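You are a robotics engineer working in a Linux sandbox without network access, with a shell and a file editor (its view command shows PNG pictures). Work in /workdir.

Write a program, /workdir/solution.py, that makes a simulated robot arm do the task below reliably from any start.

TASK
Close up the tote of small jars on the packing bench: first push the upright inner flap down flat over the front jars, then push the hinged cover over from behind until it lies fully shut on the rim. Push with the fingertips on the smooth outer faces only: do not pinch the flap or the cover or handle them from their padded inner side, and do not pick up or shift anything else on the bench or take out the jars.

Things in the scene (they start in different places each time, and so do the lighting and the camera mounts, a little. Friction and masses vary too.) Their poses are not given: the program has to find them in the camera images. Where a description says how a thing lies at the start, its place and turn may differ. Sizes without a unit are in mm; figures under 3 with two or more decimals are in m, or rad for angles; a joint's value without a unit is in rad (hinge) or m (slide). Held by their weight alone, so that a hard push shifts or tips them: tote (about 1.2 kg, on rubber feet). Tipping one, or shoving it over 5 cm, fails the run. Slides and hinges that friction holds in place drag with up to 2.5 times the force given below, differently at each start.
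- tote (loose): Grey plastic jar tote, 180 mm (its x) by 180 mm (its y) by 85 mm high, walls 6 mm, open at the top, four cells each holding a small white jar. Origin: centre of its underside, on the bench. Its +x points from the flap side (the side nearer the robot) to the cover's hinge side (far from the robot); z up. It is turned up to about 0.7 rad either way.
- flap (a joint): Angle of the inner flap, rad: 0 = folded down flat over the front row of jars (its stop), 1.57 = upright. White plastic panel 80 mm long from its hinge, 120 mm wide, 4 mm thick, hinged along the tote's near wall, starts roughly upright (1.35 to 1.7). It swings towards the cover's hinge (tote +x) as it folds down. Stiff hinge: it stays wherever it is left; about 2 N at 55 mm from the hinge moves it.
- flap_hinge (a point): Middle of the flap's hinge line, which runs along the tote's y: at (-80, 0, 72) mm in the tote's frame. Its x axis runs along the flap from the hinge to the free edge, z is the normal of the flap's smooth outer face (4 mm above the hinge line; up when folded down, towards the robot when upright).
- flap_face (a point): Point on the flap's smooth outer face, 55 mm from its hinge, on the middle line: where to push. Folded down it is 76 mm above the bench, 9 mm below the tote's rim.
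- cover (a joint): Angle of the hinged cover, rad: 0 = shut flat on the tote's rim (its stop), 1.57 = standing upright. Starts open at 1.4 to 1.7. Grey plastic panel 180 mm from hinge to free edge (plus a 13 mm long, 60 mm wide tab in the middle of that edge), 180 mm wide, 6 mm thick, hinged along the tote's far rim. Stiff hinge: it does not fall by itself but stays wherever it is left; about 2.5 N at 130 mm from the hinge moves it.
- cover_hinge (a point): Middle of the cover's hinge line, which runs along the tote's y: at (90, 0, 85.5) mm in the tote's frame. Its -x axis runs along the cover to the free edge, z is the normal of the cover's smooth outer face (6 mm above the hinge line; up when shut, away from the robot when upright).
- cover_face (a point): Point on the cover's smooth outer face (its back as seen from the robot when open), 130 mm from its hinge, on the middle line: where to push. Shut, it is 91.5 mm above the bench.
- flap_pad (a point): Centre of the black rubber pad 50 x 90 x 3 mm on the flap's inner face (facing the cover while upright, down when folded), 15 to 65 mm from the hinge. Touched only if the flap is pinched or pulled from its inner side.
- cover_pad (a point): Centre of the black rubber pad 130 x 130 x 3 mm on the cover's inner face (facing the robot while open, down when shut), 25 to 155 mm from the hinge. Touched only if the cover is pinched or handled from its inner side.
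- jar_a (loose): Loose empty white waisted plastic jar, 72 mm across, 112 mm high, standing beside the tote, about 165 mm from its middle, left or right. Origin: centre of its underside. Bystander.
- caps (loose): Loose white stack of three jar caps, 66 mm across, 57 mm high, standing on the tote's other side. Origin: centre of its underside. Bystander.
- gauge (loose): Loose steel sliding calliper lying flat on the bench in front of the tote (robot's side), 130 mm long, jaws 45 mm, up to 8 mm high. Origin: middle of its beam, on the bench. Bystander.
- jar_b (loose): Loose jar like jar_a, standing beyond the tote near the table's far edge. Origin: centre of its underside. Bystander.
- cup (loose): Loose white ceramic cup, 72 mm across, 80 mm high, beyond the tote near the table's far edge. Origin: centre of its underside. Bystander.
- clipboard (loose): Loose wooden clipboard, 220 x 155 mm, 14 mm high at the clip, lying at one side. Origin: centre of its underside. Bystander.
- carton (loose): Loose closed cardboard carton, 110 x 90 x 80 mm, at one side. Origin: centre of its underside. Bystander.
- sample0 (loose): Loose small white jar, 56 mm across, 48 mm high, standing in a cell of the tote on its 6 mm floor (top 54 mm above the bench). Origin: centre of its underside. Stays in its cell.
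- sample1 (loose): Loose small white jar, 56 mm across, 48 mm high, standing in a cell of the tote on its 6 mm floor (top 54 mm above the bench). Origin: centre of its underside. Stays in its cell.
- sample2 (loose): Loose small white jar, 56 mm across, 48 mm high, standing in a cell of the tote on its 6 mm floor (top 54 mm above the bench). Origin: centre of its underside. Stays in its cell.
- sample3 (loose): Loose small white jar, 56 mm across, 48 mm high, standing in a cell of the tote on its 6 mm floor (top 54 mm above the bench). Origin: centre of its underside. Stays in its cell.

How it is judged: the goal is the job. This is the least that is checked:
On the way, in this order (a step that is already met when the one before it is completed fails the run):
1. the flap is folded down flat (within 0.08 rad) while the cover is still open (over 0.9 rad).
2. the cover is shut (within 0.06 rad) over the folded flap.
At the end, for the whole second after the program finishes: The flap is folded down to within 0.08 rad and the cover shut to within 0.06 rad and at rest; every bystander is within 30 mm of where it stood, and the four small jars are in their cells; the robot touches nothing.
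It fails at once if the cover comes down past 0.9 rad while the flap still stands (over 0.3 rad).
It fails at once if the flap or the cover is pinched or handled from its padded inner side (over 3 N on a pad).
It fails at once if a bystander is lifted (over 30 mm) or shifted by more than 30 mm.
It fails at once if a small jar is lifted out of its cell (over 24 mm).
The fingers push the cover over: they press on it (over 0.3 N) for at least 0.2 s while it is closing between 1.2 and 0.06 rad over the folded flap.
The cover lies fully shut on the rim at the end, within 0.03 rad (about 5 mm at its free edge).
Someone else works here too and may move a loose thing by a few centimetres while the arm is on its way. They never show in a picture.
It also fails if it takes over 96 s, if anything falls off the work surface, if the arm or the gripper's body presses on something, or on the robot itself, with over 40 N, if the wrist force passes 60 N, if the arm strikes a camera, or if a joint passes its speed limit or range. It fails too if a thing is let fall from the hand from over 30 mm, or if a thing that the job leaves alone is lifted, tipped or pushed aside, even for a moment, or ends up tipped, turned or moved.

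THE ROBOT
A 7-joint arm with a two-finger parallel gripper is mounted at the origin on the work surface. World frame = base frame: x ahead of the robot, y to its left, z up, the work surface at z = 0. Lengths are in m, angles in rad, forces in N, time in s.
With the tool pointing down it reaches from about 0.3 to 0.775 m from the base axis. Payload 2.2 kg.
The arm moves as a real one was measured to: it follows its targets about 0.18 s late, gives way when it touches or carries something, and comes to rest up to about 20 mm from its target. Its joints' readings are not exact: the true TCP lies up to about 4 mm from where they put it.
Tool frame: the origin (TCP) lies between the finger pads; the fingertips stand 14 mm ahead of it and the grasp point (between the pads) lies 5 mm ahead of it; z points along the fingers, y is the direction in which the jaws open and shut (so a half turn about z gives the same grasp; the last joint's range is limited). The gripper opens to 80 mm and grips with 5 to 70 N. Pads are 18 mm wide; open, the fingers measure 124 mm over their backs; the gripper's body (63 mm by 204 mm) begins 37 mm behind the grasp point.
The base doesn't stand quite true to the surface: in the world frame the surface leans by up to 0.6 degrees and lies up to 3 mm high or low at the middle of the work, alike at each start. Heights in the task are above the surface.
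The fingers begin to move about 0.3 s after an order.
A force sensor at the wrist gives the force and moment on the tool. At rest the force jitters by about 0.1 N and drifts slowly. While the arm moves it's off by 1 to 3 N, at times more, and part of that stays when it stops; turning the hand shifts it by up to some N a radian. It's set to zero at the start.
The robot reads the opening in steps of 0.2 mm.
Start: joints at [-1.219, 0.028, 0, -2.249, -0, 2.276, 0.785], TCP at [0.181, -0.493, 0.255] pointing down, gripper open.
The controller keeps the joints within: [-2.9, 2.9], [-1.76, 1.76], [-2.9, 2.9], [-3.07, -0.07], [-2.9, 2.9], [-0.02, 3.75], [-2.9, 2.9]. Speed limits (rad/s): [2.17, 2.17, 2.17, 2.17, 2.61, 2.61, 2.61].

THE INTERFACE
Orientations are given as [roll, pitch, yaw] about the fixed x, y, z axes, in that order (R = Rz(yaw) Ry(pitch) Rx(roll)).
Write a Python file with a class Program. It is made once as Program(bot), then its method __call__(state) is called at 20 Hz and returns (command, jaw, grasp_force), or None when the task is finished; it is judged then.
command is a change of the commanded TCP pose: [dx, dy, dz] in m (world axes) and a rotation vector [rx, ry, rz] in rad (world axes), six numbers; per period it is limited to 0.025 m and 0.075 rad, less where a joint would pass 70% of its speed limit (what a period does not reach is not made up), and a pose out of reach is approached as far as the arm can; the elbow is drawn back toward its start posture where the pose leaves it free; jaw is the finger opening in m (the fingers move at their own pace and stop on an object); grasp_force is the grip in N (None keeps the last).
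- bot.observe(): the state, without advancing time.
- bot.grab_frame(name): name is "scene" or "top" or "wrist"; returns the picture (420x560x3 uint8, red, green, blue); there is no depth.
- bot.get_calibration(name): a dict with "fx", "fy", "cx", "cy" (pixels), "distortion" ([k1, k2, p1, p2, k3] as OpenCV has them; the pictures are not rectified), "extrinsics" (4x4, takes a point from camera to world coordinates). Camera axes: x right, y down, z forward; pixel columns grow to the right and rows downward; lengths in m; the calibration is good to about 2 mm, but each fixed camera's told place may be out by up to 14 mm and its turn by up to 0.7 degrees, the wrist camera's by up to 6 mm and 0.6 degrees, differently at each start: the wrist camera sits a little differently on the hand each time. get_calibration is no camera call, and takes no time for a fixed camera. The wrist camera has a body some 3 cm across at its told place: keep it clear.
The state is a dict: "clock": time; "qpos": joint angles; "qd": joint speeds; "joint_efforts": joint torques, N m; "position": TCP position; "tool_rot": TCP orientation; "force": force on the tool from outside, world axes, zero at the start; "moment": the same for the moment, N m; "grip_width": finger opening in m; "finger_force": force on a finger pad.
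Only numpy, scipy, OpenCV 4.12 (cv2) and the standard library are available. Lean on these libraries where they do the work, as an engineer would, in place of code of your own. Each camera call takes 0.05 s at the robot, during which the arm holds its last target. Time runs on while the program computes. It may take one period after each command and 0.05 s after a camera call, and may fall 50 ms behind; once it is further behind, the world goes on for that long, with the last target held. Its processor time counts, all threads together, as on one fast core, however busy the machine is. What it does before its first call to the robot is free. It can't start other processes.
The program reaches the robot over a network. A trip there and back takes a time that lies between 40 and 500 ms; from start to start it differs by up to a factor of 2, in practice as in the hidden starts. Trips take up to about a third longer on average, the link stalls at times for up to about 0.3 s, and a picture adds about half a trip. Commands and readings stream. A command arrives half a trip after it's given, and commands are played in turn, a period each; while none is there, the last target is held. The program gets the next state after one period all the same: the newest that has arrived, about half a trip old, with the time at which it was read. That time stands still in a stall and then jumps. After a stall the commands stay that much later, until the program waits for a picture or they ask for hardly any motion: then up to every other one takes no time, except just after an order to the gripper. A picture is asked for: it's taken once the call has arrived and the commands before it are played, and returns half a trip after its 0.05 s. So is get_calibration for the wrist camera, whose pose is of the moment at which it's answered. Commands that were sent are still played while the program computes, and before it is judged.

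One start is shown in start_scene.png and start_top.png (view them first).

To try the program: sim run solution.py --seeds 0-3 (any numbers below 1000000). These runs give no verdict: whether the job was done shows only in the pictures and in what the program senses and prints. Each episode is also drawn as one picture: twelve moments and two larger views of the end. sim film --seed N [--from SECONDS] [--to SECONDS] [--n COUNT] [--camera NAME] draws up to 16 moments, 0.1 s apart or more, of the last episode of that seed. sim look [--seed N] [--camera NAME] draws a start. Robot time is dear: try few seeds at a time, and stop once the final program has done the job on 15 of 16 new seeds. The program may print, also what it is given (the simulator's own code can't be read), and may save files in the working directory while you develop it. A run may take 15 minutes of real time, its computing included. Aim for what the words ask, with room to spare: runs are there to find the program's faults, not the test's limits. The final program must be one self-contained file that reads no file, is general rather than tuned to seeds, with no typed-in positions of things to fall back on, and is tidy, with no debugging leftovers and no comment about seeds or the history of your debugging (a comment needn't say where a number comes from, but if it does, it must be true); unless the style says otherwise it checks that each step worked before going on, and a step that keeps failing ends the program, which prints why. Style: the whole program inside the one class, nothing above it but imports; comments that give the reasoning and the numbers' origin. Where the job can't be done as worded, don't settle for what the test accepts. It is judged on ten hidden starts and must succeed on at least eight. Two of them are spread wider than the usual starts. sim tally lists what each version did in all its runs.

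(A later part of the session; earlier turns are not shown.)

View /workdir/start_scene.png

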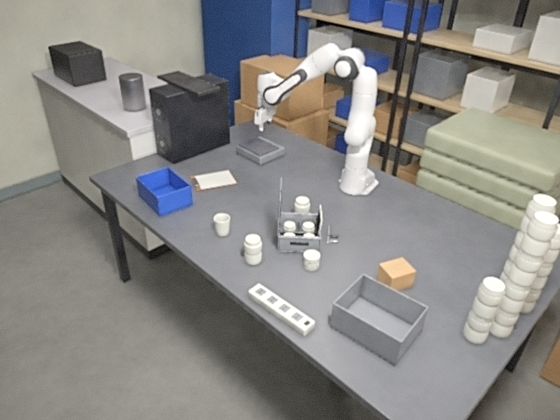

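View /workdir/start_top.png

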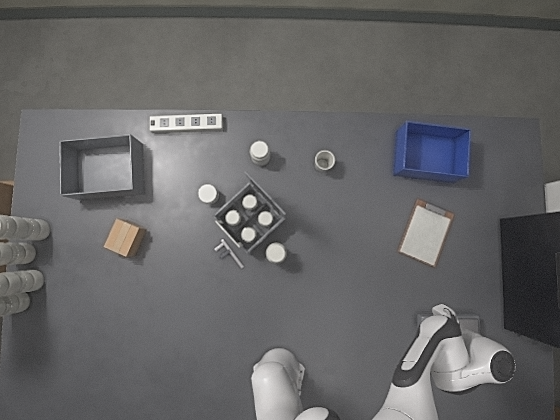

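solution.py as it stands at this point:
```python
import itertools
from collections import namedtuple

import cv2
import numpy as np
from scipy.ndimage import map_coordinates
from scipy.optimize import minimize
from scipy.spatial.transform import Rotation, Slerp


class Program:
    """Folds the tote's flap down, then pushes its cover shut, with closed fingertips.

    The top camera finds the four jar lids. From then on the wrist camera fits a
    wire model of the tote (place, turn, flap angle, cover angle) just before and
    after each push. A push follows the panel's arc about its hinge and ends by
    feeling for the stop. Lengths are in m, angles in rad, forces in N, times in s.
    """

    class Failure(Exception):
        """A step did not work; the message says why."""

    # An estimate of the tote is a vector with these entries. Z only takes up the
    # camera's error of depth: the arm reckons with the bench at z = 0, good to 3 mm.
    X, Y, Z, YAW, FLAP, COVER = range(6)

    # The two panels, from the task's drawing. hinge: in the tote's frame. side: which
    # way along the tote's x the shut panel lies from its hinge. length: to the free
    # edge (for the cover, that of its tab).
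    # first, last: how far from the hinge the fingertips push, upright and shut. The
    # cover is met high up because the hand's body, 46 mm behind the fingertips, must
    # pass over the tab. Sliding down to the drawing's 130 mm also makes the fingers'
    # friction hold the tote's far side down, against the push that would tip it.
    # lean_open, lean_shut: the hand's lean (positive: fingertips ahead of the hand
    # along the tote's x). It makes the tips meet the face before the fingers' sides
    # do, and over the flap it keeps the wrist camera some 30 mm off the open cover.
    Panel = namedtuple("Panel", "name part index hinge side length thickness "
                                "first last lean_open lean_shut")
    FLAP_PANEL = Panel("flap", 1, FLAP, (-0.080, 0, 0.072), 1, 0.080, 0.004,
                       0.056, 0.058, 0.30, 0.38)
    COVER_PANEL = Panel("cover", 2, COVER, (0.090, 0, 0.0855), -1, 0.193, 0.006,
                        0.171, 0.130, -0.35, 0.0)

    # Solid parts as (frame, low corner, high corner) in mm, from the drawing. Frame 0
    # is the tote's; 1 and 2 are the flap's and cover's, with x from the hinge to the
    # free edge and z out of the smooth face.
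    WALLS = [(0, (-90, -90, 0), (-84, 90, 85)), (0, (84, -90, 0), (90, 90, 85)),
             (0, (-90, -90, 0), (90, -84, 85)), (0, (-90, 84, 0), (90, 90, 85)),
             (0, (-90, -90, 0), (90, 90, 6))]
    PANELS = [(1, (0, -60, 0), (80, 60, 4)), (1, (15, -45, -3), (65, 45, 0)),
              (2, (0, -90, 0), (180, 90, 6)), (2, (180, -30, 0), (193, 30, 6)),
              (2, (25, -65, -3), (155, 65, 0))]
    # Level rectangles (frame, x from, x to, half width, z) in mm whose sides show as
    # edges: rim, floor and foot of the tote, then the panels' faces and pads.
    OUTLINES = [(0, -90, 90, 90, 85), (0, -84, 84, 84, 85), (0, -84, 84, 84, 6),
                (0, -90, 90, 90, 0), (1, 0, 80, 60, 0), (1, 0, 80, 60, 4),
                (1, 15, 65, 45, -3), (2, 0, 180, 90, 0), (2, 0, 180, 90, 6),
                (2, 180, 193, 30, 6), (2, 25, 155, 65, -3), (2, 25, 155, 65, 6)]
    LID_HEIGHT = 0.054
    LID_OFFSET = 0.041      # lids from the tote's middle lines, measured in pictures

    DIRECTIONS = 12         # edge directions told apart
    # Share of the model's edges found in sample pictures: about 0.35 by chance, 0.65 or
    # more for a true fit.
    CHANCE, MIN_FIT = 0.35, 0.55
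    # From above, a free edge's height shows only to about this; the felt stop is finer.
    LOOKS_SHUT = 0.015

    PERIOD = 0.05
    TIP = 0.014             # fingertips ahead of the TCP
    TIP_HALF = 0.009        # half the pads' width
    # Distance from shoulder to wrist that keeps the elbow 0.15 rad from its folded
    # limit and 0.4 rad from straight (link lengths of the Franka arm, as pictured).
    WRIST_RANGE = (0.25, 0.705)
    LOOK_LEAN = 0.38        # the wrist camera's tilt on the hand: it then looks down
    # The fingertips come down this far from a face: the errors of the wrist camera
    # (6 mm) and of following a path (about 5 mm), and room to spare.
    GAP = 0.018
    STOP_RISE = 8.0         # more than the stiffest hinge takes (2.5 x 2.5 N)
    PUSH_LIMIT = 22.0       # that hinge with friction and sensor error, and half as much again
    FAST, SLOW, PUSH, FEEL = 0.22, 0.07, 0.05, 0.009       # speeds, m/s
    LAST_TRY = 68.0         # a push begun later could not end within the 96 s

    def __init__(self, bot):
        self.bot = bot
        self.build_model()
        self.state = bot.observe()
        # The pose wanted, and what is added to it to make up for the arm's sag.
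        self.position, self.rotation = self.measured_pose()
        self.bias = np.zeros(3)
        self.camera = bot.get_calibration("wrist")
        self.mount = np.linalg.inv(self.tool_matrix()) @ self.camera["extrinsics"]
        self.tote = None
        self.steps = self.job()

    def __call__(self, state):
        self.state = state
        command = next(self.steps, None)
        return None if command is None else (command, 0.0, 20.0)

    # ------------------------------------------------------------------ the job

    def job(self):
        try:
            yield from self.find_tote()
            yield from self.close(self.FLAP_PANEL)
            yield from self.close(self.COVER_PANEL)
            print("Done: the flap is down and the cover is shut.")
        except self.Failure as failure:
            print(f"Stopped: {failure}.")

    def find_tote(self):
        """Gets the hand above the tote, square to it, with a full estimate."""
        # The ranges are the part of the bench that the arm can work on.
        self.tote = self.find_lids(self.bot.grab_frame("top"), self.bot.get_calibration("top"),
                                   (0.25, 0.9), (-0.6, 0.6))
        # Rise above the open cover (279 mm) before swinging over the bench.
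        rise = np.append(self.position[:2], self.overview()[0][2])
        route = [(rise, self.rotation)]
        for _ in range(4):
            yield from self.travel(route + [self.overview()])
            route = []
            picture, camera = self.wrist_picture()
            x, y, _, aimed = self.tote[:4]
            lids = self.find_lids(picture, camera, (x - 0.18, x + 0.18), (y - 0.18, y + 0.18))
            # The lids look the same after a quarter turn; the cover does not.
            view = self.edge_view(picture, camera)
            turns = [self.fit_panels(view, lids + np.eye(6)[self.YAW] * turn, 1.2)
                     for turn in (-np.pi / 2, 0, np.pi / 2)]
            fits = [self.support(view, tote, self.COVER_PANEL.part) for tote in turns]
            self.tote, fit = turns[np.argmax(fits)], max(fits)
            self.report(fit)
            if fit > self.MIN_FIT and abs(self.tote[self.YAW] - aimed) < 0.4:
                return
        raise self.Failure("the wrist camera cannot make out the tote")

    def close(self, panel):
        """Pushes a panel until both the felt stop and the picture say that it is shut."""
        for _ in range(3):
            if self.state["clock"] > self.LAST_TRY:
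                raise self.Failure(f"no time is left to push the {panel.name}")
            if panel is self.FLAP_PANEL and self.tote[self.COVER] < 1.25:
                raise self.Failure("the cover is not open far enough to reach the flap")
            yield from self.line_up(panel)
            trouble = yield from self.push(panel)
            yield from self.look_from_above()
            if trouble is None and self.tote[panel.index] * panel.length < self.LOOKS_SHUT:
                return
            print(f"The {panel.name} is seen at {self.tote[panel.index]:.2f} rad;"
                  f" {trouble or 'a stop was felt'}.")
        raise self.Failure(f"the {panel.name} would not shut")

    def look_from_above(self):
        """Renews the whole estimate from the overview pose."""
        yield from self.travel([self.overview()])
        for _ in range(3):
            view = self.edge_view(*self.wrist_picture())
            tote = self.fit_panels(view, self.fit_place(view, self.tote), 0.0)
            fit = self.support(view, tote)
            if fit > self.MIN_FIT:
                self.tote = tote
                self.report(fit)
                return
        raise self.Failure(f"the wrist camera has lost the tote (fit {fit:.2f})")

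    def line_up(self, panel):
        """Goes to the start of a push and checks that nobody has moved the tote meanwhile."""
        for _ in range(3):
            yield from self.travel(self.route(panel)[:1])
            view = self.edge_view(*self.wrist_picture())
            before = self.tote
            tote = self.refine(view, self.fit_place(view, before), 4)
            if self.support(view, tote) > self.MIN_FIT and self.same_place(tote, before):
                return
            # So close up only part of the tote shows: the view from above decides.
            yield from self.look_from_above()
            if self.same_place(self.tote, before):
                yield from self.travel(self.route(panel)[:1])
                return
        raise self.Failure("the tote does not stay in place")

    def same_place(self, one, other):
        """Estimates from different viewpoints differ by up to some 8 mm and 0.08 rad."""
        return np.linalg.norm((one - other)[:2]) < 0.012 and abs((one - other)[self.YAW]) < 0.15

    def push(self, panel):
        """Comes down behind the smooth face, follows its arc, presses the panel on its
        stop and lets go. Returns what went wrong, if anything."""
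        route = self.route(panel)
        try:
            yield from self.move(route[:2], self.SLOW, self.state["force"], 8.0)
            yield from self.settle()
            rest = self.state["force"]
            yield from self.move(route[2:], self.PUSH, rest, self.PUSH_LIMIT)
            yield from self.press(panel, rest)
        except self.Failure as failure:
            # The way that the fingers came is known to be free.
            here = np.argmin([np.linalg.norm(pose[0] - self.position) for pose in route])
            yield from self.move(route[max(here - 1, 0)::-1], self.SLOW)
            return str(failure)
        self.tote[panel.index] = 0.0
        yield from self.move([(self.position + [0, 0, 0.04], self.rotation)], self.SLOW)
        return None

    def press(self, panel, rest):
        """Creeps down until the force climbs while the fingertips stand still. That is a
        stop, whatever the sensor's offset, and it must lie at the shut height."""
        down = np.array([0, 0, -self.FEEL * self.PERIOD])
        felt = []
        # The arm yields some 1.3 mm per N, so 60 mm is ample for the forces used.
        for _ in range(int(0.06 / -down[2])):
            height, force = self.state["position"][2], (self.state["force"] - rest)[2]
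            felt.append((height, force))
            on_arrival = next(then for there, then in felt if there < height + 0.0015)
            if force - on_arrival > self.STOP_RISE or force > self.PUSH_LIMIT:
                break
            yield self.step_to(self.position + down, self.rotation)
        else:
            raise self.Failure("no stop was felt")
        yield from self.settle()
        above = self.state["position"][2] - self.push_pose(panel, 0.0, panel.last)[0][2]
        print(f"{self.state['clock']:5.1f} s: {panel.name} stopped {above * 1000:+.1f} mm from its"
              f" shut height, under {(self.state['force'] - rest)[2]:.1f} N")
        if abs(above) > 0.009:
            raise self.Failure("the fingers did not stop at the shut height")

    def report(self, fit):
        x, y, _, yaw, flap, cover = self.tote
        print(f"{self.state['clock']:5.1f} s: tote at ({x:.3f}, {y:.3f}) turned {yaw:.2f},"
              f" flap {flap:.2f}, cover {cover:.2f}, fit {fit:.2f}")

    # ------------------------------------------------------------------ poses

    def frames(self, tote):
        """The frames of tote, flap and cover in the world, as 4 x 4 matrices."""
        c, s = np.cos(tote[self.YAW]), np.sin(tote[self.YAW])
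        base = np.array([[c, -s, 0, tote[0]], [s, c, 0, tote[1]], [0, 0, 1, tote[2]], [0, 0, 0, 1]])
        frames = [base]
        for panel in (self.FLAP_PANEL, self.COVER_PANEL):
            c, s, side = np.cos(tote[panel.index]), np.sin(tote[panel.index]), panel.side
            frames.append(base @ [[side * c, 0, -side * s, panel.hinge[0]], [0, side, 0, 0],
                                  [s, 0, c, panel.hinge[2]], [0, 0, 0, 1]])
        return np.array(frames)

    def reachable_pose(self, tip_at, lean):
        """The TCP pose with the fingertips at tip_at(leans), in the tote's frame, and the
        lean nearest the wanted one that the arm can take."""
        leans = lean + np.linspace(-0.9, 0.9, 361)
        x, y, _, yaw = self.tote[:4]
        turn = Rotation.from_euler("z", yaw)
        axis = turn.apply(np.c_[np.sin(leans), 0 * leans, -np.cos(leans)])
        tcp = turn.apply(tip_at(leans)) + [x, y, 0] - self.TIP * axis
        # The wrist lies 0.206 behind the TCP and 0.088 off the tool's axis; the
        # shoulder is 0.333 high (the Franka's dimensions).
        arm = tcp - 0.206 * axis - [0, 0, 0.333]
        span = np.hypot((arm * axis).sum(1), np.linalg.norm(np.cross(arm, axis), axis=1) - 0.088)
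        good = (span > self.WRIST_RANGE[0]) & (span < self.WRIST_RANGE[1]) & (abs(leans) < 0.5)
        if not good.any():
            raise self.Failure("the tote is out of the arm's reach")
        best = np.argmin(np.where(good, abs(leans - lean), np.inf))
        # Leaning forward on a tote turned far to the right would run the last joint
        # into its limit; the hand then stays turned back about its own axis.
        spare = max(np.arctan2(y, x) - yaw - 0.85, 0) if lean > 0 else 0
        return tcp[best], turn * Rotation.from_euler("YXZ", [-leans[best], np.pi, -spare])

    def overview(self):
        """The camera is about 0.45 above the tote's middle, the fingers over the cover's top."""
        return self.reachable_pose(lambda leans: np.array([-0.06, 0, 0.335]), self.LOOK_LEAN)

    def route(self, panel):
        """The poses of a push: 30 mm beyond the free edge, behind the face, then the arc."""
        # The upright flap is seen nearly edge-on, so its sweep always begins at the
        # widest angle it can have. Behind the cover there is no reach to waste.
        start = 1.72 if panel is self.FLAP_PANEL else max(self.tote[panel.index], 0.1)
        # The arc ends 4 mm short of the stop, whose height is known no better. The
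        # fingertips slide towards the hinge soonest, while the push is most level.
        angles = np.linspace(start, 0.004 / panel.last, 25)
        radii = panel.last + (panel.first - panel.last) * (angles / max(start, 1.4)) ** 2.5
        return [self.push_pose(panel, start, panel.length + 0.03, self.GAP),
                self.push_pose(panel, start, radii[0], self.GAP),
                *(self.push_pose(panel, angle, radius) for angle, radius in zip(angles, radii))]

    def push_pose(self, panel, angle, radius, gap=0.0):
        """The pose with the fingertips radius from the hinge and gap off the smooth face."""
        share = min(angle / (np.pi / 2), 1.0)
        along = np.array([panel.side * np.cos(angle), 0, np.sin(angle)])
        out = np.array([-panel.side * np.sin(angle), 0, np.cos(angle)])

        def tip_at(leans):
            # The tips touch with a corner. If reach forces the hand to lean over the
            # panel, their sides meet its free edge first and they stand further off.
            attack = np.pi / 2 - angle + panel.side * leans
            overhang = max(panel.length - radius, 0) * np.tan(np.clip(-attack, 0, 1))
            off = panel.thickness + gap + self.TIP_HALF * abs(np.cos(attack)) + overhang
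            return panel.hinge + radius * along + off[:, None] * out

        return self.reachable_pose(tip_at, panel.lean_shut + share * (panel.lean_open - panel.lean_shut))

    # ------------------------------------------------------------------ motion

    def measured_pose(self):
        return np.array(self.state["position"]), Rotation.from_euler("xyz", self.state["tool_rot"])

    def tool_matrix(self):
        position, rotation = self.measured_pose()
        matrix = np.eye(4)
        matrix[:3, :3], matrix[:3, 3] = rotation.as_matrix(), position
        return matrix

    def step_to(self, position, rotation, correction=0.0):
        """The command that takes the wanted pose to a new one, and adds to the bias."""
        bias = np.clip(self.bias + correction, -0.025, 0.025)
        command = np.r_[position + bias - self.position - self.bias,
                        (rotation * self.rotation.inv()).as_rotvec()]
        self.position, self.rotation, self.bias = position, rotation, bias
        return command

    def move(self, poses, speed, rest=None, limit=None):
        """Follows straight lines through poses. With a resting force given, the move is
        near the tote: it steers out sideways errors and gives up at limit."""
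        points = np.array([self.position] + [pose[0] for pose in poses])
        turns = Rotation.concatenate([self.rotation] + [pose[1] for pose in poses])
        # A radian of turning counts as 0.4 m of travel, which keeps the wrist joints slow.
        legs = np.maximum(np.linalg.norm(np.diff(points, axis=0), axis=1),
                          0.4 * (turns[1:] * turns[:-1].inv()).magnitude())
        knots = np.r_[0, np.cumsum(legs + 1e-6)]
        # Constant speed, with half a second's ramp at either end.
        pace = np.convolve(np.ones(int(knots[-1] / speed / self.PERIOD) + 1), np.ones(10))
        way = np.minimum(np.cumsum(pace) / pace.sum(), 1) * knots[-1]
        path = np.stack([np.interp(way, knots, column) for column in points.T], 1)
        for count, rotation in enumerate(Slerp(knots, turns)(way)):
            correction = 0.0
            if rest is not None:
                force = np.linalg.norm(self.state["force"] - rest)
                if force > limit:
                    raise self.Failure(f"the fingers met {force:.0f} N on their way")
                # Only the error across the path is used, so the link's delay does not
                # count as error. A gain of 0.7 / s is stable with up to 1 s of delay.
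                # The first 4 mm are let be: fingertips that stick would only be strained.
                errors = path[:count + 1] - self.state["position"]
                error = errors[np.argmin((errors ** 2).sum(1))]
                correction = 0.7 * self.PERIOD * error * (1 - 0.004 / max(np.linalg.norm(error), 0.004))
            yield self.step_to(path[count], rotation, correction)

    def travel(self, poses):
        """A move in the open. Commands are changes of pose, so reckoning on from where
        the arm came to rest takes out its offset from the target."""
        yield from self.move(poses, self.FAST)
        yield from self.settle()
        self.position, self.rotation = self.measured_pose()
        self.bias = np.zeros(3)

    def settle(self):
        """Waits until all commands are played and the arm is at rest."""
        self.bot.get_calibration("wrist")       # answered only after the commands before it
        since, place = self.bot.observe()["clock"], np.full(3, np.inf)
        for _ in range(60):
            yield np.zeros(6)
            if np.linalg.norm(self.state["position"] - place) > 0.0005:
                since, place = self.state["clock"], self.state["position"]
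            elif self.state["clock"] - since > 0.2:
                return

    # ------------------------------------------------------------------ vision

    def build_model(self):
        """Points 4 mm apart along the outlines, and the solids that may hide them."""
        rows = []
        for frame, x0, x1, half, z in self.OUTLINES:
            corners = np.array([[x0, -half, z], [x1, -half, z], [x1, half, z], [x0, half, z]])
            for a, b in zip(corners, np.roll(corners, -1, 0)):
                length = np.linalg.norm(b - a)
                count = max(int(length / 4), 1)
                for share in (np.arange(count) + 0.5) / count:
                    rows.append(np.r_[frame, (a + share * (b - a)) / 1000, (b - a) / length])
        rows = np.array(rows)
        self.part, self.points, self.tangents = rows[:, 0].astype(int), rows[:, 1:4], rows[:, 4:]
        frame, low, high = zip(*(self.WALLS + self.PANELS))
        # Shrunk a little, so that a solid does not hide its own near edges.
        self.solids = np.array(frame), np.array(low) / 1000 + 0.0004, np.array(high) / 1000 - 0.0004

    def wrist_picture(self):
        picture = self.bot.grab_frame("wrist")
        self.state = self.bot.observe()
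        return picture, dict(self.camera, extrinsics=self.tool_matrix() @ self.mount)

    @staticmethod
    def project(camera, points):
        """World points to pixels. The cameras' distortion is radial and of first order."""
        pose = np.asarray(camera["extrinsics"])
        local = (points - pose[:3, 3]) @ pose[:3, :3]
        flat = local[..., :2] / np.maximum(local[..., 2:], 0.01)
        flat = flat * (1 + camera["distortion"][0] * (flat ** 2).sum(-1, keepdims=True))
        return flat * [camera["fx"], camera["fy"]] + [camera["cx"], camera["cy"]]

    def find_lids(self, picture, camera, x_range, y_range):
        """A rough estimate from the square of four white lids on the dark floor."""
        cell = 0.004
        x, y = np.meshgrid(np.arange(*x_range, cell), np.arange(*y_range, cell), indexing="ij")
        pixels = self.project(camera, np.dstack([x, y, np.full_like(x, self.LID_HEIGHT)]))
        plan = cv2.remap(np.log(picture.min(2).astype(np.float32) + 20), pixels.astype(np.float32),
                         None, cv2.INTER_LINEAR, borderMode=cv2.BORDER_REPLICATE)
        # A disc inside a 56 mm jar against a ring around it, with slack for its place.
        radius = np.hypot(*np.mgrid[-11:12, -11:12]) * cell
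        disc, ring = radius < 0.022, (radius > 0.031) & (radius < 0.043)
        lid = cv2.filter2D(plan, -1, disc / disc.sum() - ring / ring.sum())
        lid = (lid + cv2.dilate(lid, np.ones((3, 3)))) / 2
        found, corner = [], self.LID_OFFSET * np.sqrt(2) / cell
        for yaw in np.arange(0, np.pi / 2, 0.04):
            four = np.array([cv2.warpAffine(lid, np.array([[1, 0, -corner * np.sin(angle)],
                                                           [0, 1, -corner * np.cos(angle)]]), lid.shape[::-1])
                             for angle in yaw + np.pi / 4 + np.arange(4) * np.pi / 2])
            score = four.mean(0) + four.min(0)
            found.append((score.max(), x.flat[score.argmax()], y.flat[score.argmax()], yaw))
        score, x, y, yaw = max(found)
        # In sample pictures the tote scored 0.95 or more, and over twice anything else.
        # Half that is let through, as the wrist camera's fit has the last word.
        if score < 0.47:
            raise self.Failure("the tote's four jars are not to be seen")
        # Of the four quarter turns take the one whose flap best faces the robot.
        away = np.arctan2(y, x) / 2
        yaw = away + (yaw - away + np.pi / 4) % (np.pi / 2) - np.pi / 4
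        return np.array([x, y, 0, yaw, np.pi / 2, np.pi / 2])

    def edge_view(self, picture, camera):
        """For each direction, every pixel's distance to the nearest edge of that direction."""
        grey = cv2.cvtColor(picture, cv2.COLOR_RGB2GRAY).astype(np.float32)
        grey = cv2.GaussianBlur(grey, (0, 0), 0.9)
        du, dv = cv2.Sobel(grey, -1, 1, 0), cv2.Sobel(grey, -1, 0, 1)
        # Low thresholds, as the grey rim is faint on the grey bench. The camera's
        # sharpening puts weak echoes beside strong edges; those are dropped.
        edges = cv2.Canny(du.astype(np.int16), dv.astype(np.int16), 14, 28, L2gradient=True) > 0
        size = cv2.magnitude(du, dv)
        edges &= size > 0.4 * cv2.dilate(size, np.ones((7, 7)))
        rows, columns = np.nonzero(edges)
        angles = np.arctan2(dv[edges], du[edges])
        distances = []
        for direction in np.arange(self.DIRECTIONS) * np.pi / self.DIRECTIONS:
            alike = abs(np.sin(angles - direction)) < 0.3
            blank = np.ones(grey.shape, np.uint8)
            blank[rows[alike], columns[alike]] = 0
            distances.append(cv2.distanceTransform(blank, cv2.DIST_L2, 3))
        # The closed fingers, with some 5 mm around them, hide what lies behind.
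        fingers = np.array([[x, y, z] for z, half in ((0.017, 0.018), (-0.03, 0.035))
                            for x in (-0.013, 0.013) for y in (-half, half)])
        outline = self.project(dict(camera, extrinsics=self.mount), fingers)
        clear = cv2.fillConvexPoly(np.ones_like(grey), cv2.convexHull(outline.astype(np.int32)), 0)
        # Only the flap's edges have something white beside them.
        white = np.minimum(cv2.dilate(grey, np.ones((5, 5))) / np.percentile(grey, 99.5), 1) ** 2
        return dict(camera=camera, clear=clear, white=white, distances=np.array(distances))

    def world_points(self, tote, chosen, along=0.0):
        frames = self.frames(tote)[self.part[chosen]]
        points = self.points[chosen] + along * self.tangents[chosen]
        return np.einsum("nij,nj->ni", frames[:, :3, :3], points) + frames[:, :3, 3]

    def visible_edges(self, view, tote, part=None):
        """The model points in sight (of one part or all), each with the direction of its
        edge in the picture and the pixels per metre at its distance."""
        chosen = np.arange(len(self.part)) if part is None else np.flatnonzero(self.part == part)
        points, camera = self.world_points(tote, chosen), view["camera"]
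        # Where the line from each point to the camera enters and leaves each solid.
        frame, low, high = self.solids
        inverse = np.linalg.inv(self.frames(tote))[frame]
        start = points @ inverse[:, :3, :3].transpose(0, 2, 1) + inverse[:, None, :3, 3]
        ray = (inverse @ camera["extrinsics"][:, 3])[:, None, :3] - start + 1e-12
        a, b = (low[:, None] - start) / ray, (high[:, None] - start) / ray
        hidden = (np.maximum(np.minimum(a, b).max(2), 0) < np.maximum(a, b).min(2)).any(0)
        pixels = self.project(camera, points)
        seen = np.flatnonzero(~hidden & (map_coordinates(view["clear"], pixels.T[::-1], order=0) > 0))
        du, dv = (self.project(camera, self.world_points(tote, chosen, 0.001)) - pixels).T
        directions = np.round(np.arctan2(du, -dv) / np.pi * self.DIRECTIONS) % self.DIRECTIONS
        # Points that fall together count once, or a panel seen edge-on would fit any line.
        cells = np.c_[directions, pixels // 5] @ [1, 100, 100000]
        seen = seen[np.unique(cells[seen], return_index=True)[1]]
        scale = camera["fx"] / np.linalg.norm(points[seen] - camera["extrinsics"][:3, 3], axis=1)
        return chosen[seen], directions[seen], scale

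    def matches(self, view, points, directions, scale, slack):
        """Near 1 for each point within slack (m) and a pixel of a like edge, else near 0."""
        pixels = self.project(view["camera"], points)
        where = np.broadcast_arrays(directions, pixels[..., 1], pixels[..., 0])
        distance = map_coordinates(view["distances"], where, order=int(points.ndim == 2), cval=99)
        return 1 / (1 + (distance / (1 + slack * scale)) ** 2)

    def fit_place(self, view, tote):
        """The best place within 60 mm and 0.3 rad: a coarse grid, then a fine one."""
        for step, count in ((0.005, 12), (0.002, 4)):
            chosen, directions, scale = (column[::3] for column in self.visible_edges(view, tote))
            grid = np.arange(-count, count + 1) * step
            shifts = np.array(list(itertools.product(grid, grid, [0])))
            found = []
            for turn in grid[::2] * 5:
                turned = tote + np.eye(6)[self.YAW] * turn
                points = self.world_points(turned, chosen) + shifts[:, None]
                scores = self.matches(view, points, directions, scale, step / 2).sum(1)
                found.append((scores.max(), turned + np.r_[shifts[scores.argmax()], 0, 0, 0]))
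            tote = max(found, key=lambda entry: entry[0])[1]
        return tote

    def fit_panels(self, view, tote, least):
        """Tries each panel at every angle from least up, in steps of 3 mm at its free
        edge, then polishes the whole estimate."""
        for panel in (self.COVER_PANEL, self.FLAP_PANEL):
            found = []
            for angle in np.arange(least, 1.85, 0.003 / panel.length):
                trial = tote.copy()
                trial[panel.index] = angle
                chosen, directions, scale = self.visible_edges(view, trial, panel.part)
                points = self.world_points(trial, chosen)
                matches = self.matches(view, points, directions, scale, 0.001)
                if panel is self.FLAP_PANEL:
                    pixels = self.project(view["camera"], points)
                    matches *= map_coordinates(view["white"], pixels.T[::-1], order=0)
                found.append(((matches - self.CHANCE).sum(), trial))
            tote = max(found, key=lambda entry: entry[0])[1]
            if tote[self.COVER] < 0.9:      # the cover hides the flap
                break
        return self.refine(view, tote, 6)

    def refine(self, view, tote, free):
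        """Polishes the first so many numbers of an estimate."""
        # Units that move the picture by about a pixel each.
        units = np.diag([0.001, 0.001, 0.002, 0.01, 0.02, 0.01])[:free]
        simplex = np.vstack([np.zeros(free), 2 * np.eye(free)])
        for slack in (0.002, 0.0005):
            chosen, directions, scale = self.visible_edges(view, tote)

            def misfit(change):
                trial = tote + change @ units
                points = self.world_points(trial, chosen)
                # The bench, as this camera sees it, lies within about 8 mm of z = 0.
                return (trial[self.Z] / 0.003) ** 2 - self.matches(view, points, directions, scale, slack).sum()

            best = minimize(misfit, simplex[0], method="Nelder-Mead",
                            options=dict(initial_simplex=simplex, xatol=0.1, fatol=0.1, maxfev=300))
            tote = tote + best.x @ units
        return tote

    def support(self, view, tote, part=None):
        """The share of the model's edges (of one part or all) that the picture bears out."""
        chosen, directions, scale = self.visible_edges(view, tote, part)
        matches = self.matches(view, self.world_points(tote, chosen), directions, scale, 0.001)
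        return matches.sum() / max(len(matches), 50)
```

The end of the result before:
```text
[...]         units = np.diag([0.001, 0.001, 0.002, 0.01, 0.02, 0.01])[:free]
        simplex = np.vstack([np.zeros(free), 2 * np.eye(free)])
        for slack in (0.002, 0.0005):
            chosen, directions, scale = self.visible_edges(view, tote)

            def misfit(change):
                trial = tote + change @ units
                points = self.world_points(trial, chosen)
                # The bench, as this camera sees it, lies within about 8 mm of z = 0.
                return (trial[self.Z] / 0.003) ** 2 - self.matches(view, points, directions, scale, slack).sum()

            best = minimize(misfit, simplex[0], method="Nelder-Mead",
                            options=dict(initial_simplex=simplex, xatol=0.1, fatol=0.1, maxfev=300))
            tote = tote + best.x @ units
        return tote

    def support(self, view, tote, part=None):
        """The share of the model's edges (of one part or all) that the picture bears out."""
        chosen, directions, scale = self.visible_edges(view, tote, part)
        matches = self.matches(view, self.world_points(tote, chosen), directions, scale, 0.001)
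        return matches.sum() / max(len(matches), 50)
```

```bash
cd /workdir; python3 - <<'E'
s=open('solution.py').read()
def r(a,b):
    global s
    assert a in s,a
    s=s.replace(a,b)
r("The two panels, from the task's drawing. hinge: in the tote's frame. side: which\n    # way along the tote's x the shut panel lies from its hinge. length: to the free\n    # edge (for the cover, that of its tab).",
  "The two panels, sized as the task gives them. part: its frame in the model below.\n    # index: its angle's entry in an estimate. hinge: in the tote's frame. side: which\n    # way along the tote's x the shut panel lies from its hinge. length: to the free\n    # edge (for the cover, that of its tab).")
r("Sliding down to the drawing's 130 mm","Sliding down to the task's 130 mm")
r("in mm, from the drawing. Frame 0","in mm, from the task. Frame 0")
i=s.index("    WALLS = [");j=s.index("    # Level rectangles")
s=s[:i]+'''    SOLIDS = [(0, (-90, -90, 0), (-84, 90, 85)), (0, (84, -90, 0), (90, 90, 85)),
              (0, (-90, -90, 0), (90, -84, 85)), (0, (-90, 84, 0), (90, 90, 85)),
              (0, (-90, -90, 0), (90, 90, 6)),
              (1, (0, -60, 0), (80, 60, 4)), (1, (15, -45, -3), (65, 45, 0)),
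              (2, (0, -90, 0), (180, 90, 6)), (2, (180, -30, 0), (193, 30, 6)),
              (2, (25, -65, -3), (155, 65, 0))]
'''+s[j:]
r("zip(*(self.WALLS + self.PANELS))","zip(*self.SOLIDS)")
r("then the panels' faces and pads.\n","then the panels' faces and pads. The last\n    # is a square that pictures show on the cover's smooth face, opposite its pad.\n")
r("    LID_HEIGHT = 0.054\n","    LID_HEIGHT = 0.054      # the small jars' tops\n")
r("about 0.35 by chance, 0.65 or\n    # more for a true fit.","0.3 to 0.5 by chance, 0.65\n    # or more for a true fit.")
r("    PUSH_LIMIT = 22.0       # that hinge with friction and sensor error, and half as much again","    PUSH_LIMIT = 22.0       # well over any hinge's drag, far under the wrist's 60 N")
r("    FAST, SLOW, PUSH, FEEL = 0.22, 0.07, 0.05, 0.009       # speeds, m/s","    # Speeds in m/s. At the last, a second's delay on the link presses only some 7 N more.\n    FAST, SLOW, PUSH, FEEL = 0.22, 0.07, 0.05, 0.009")
r("# a push begun later could not end within the 96 s","# a push with its checks takes about 25 s of the 96 s")
r("yields some 1.3 mm per N","yields 1 to 2 mm per N")
r('"""The camera is about 0.45 above the tote\'s middle, the fingers over the cover\'s top."""','"""The camera looks down on the tote\'s middle; the fingers clear the cover by 55 mm."""')
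r("return None if command is None else (command, 0.0, 20.0)","# The jaws stay lightly shut, so the two fingertips push as one.\n        return None if command is None else (command, 0.0, 20.0)")
r("            yield from self.move(route[:2], self.SLOW","            # Nothing is to be touched on the way down: 8 N is past the sensor's error.\n            yield from self.move(route[:2], self.SLOW")
r("        if abs(above) > 0.009:","        # The arm's readings may be 4 mm off, and the leaning bench some 5 mm.\n        if abs(above) > 0.009:")
r("            if panel is self.FLAP_PANEL and self.tote[self.COVER] < 1.25:","            # At 1.25 rad the cover would be in the way of the wrist camera.\n            if panel is self.FLAP_PANEL and self.tote[self.COVER] < 1.25:")
r("# The bench, as this camera sees it, lies within about 8 mm of z = 0.\n                return (trial[self.Z] / 0.003) ** 2 - self.matches(view, points, directions, scale, slack).sum()",
  "found = self.matches(view, points, directions, scale, slack).sum()\n                # One picture tells depth poorly, so Z is drawn towards the bench.\n                return (trial[self.Z] / 0.003) ** 2 - found")
open('solution.py','w').write(s)
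E
awk 'length>105{print FILENAME": "FNR}' solution.py; sim run solution.py --seeds 1000-1007
```

```text
solution.py: 418
seed 1000: ran (71.09 s, 2.58 s of it while the program computed)
  peaks (forces smoothed over 0.04 s; joint_speed as a share of its limit): {'wrist_N': 17.38, 'joint_speed': 0.37}
  printed:
      6.1 s: tote at (0.498, 0.129) turned -0.52, flap 1.52, cover 1.55, fit 0.86
     17.0 s: flap stopped -2.4 mm from its shut height, under 12.6 N
     20.8 s: tote at (0.500, 0.129) turned -0.52, flap 0.27, cover 1.54, fit 0.83
    The flap is seen at 0.27 rad; a stop was felt.
     32.3 s: flap stopped -2.3 mm from its shut height, under 12.2 N
     35.9 s: tote at (0.500, 0.129) turned -0.52, flap 0.25, cover 1.54, fit 0.83
    The flap is seen at 0.25 rad; a stop was felt.
     47.2 s: flap stopped -2.3 mm from its shut height, under 11.1 N
     51.1 s: tote at (0.499, 0.130) turned -0.52, flap -0.11, cover 1.54, fit 0.81
     65.8 s: cover stopped -0.4 mm from its shut height, under 16.4 N
     69.4 s: tote at (0.498, 0.130) turned -0.51, flap -0.14, cover -0.03, fit 0.82
    Done: the flap is down and the cover is shut.
seed 1001: ran (46.7 s, 1.72 s of it while the program computed)
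  peaks (forces smoothed over 0.04 s; joint_speed as a share of its limit): {'wrist_N': 17.76, 'joint_speed': 0.31}
  printed:
      5.3 s: tote at (0.514, -0.144) turned 0.85, flap 1.54, cover 1.57, fit 0.79
     10.4 s: tote at (0.515, -0.155) turned 0.85, flap 1.50, cover 1.61, fit 0.74
     22.3 s: flap stopped -1.1 mm from its shut height, under 15.2 N
     26.1 s: tote at (0.514, -0.154) turned 0.84, flap -0.06, cover 1.62, fit 0.72
     41.2 s: cover stopped +0.5 mm from its shut height, under 12.6 N
     45.0 s: tote at (0.514, -0.155) turned 0.84, flap 0.01, cover -0.02, fit 0.81
    Done: the flap is down and the cover is shut.
seed 1002: ran (42.32 s, 1.41 s of it while the program computed)
  peaks (forces smoothed over 0.04 s; joint_speed as a share of its limit): {'wrist_N': 16.85, 'joint_speed': 0.7}
  printed:
      6.3 s: tote at (0.497, -0.059) turned 0.15, flap 1.39, cover 1.45, fit 0.75
     18.1 s: flap stopped -0.7 mm from its shut height, under 14.4 N
     22.1 s: tote at (0.499, -0.057) turned 0.14, flap -0.07, cover 1.44, fit 0.81
     36.5 s: cover stopped +0.0 mm from its shut height, under 15.3 N
     40.7 s: tote at (0.498, -0.058) turned 0.14, flap 0.02, cover 0.00, fit 0.91
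    Done: the flap is down and the cover is shut.
seed 1003: ran (21.07 s, 1.5 s of it while the program computed)
  peaks (forces smoothed over 0.04 s; joint_speed as a share of its limit): {'wrist_N': 1.98, 'joint_speed': 0.36}
  printed:
      5.6 s: tote at (0.563, -0.131) turned -1.31, flap 1.48, cover 1.24, fit 0.54
     10.4 s: tote at (0.569, -0.132) turned 0.26, flap 1.75, cover 1.66, fit 0.86
     14.6 s: tote at (0.565, -0.130) turned -1.31, flap 1.29, cover 1.28, fit 0.54
     19.3 s: tote at (0.569, -0.132) turned 0.26, flap 1.74, cover 1.65, fit 0.80
    Stopped: the wrist camera cannot make out the tote.
seed 1004: ran (40.09 s, 1.38 s of it while the program computed)
  peaks (forces smoothed over 0.04 s; joint_speed as a share of its limit): {'wrist_N': 17.86, 'joint_speed': 0.51}
  printed:
      4.9 s: tote at (0.507, -0.142) turned -0.36, flap 1.62, cover 1.51, fit 0.71
     16.2 s: flap stopped -1.4 mm from its shut height, under 12.4 N
     20.1 s: tote at (0.509, -0.141) turned -0.35, flap -0.04, cover 1.51, fit 0.81
     34.5 s: cover stopped +0.5 mm from its shut height, under 13.7 N
     38.4 s: tote at (0.507, -0.142) turned -0.36, flap 0.05, cover -0.00, fit 0.90
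    Done: the flap is down and the cover is shut.
seed 1005: ran (57.53 s, 2.08 s of it while the program computed)
  peaks (forces smoothed over 0.04 s; joint_speed as a share of its limit): {'wrist_N': 18.07, 'joint_speed': 0.62}
  printed:
      6.4 s: tote at (0.555, 0.168) turned 0.38, flap 1.59, cover 1.53, fit 0.84
     18.4 s: flap stopped -1.4 mm from its shut height, under 15.5 N
     22.2 s: tote at (0.558, 0.172) turned 0.37, flap 1.47, cover 1.51, fit 0.80
    The flap is seen at 1.47 rad; a stop was felt.
     33.2 s: flap stopped -1.1 mm from its shut height, under 11.4 N
     36.9 s: tote at (0.558, 0.172) turned 0.38, flap -0.19, cover 1.51, fit 0.82
     51.9 s: cover stopped -0.2 mm from its shut height, under 15.3 N
     55.8 s: tote at (0.558, 0.170) turned 0.37, flap -0.13, cover 0.01, fit 0.89
    Done: the flap is down and the cover is shut.
seed 1006: ran (63.48 s, 2.36 s of it while the program computed)
  peaks (forces smoothed over 0.04 s; joint_speed as a share of its limit): {'wrist_N': 17.08, 'joint_speed': 0.52}
  printed:
      6.5 s: tote at (0.569, -0.068) turned -0.87, flap 1.63, cover 1.58, fit 0.71
     11.7 s: tote at (0.579, -0.074) turned -0.88, flap 1.67, cover 1.56, fit 0.79
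     23.7 s: flap stopped -1.2 mm from its shut height, under 14.3 N
     27.6 s: tote at (0.587, -0.080) turned -0.88, flap 0.23, cover 1.56, fit 0.79
    The flap is seen at 0.23 rad; a stop was felt.
     38.6 s: flap stopped -0.9 mm from its shut height, under 11.2 N
     42.4 s: tote at (0.586, -0.080) turned -0.88, flap -0.13, cover 1.56, fit 0.79
     57.7 s: cover stopped +0.7 mm from its shut height, under 15.9 N
     61.8 s: tote at (0.585, -0.079) turned -0.88, flap -0.06, cover -0.02, fit 0.86
    Done: the flap is down and the cover is shut.
seed 1007: ran (49.5 s, 1.88 s of it while the program computed)
  peaks (forces smoothed over 0.04 s; joint_speed as a share of its limit): {'wrist_N': 15.52, 'joint_speed': 0.38}
  printed:
      7.1 s: tote at (0.555, 0.241) turned -0.73, flap 1.54, cover 1.47, fit 0.70
     12.2 s: tote at (0.568, 0.238) turned -0.74, flap 1.58, cover 1.42, fit 0.65
     24.3 s: flap stopped -0.8 mm from its shut height, under 12.3 N
     28.4 s: tote at (0.568, 0.239) turned -0.74, flap -0.12, cover 1.41, fit 0.75
     43.9 s: cover stopped -0.3 mm from its shut height, under 14.7 N
     47.8 s: tote at (0.566, 0.238) turned -0.73, flap -0.02, cover -0.02, fit 0.88
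    Done: the flap is down and the cover is shut.
seed 1000 drawn, picture: /workdir/pics/film_21_1000.png
seed 1001 drawn, picture: /workdir/pics/film_21_1001.png
seed 1002 drawn, picture: /workdir/pics/film_21_1002.png
seed 1003 drawn, picture: /workdir/pics/film_21_1003.png
seed 1004 drawn, picture: /workdir/pics/film_21_1004.png
seed 1005 drawn, picture: /workdir/pics/film_21_1005.png
seed 1006 drawn, picture: /workdir/pics/film_21_1006.png
seed 1007 drawn, picture: /workdir/pics/film_21_1007.png
8 run
```

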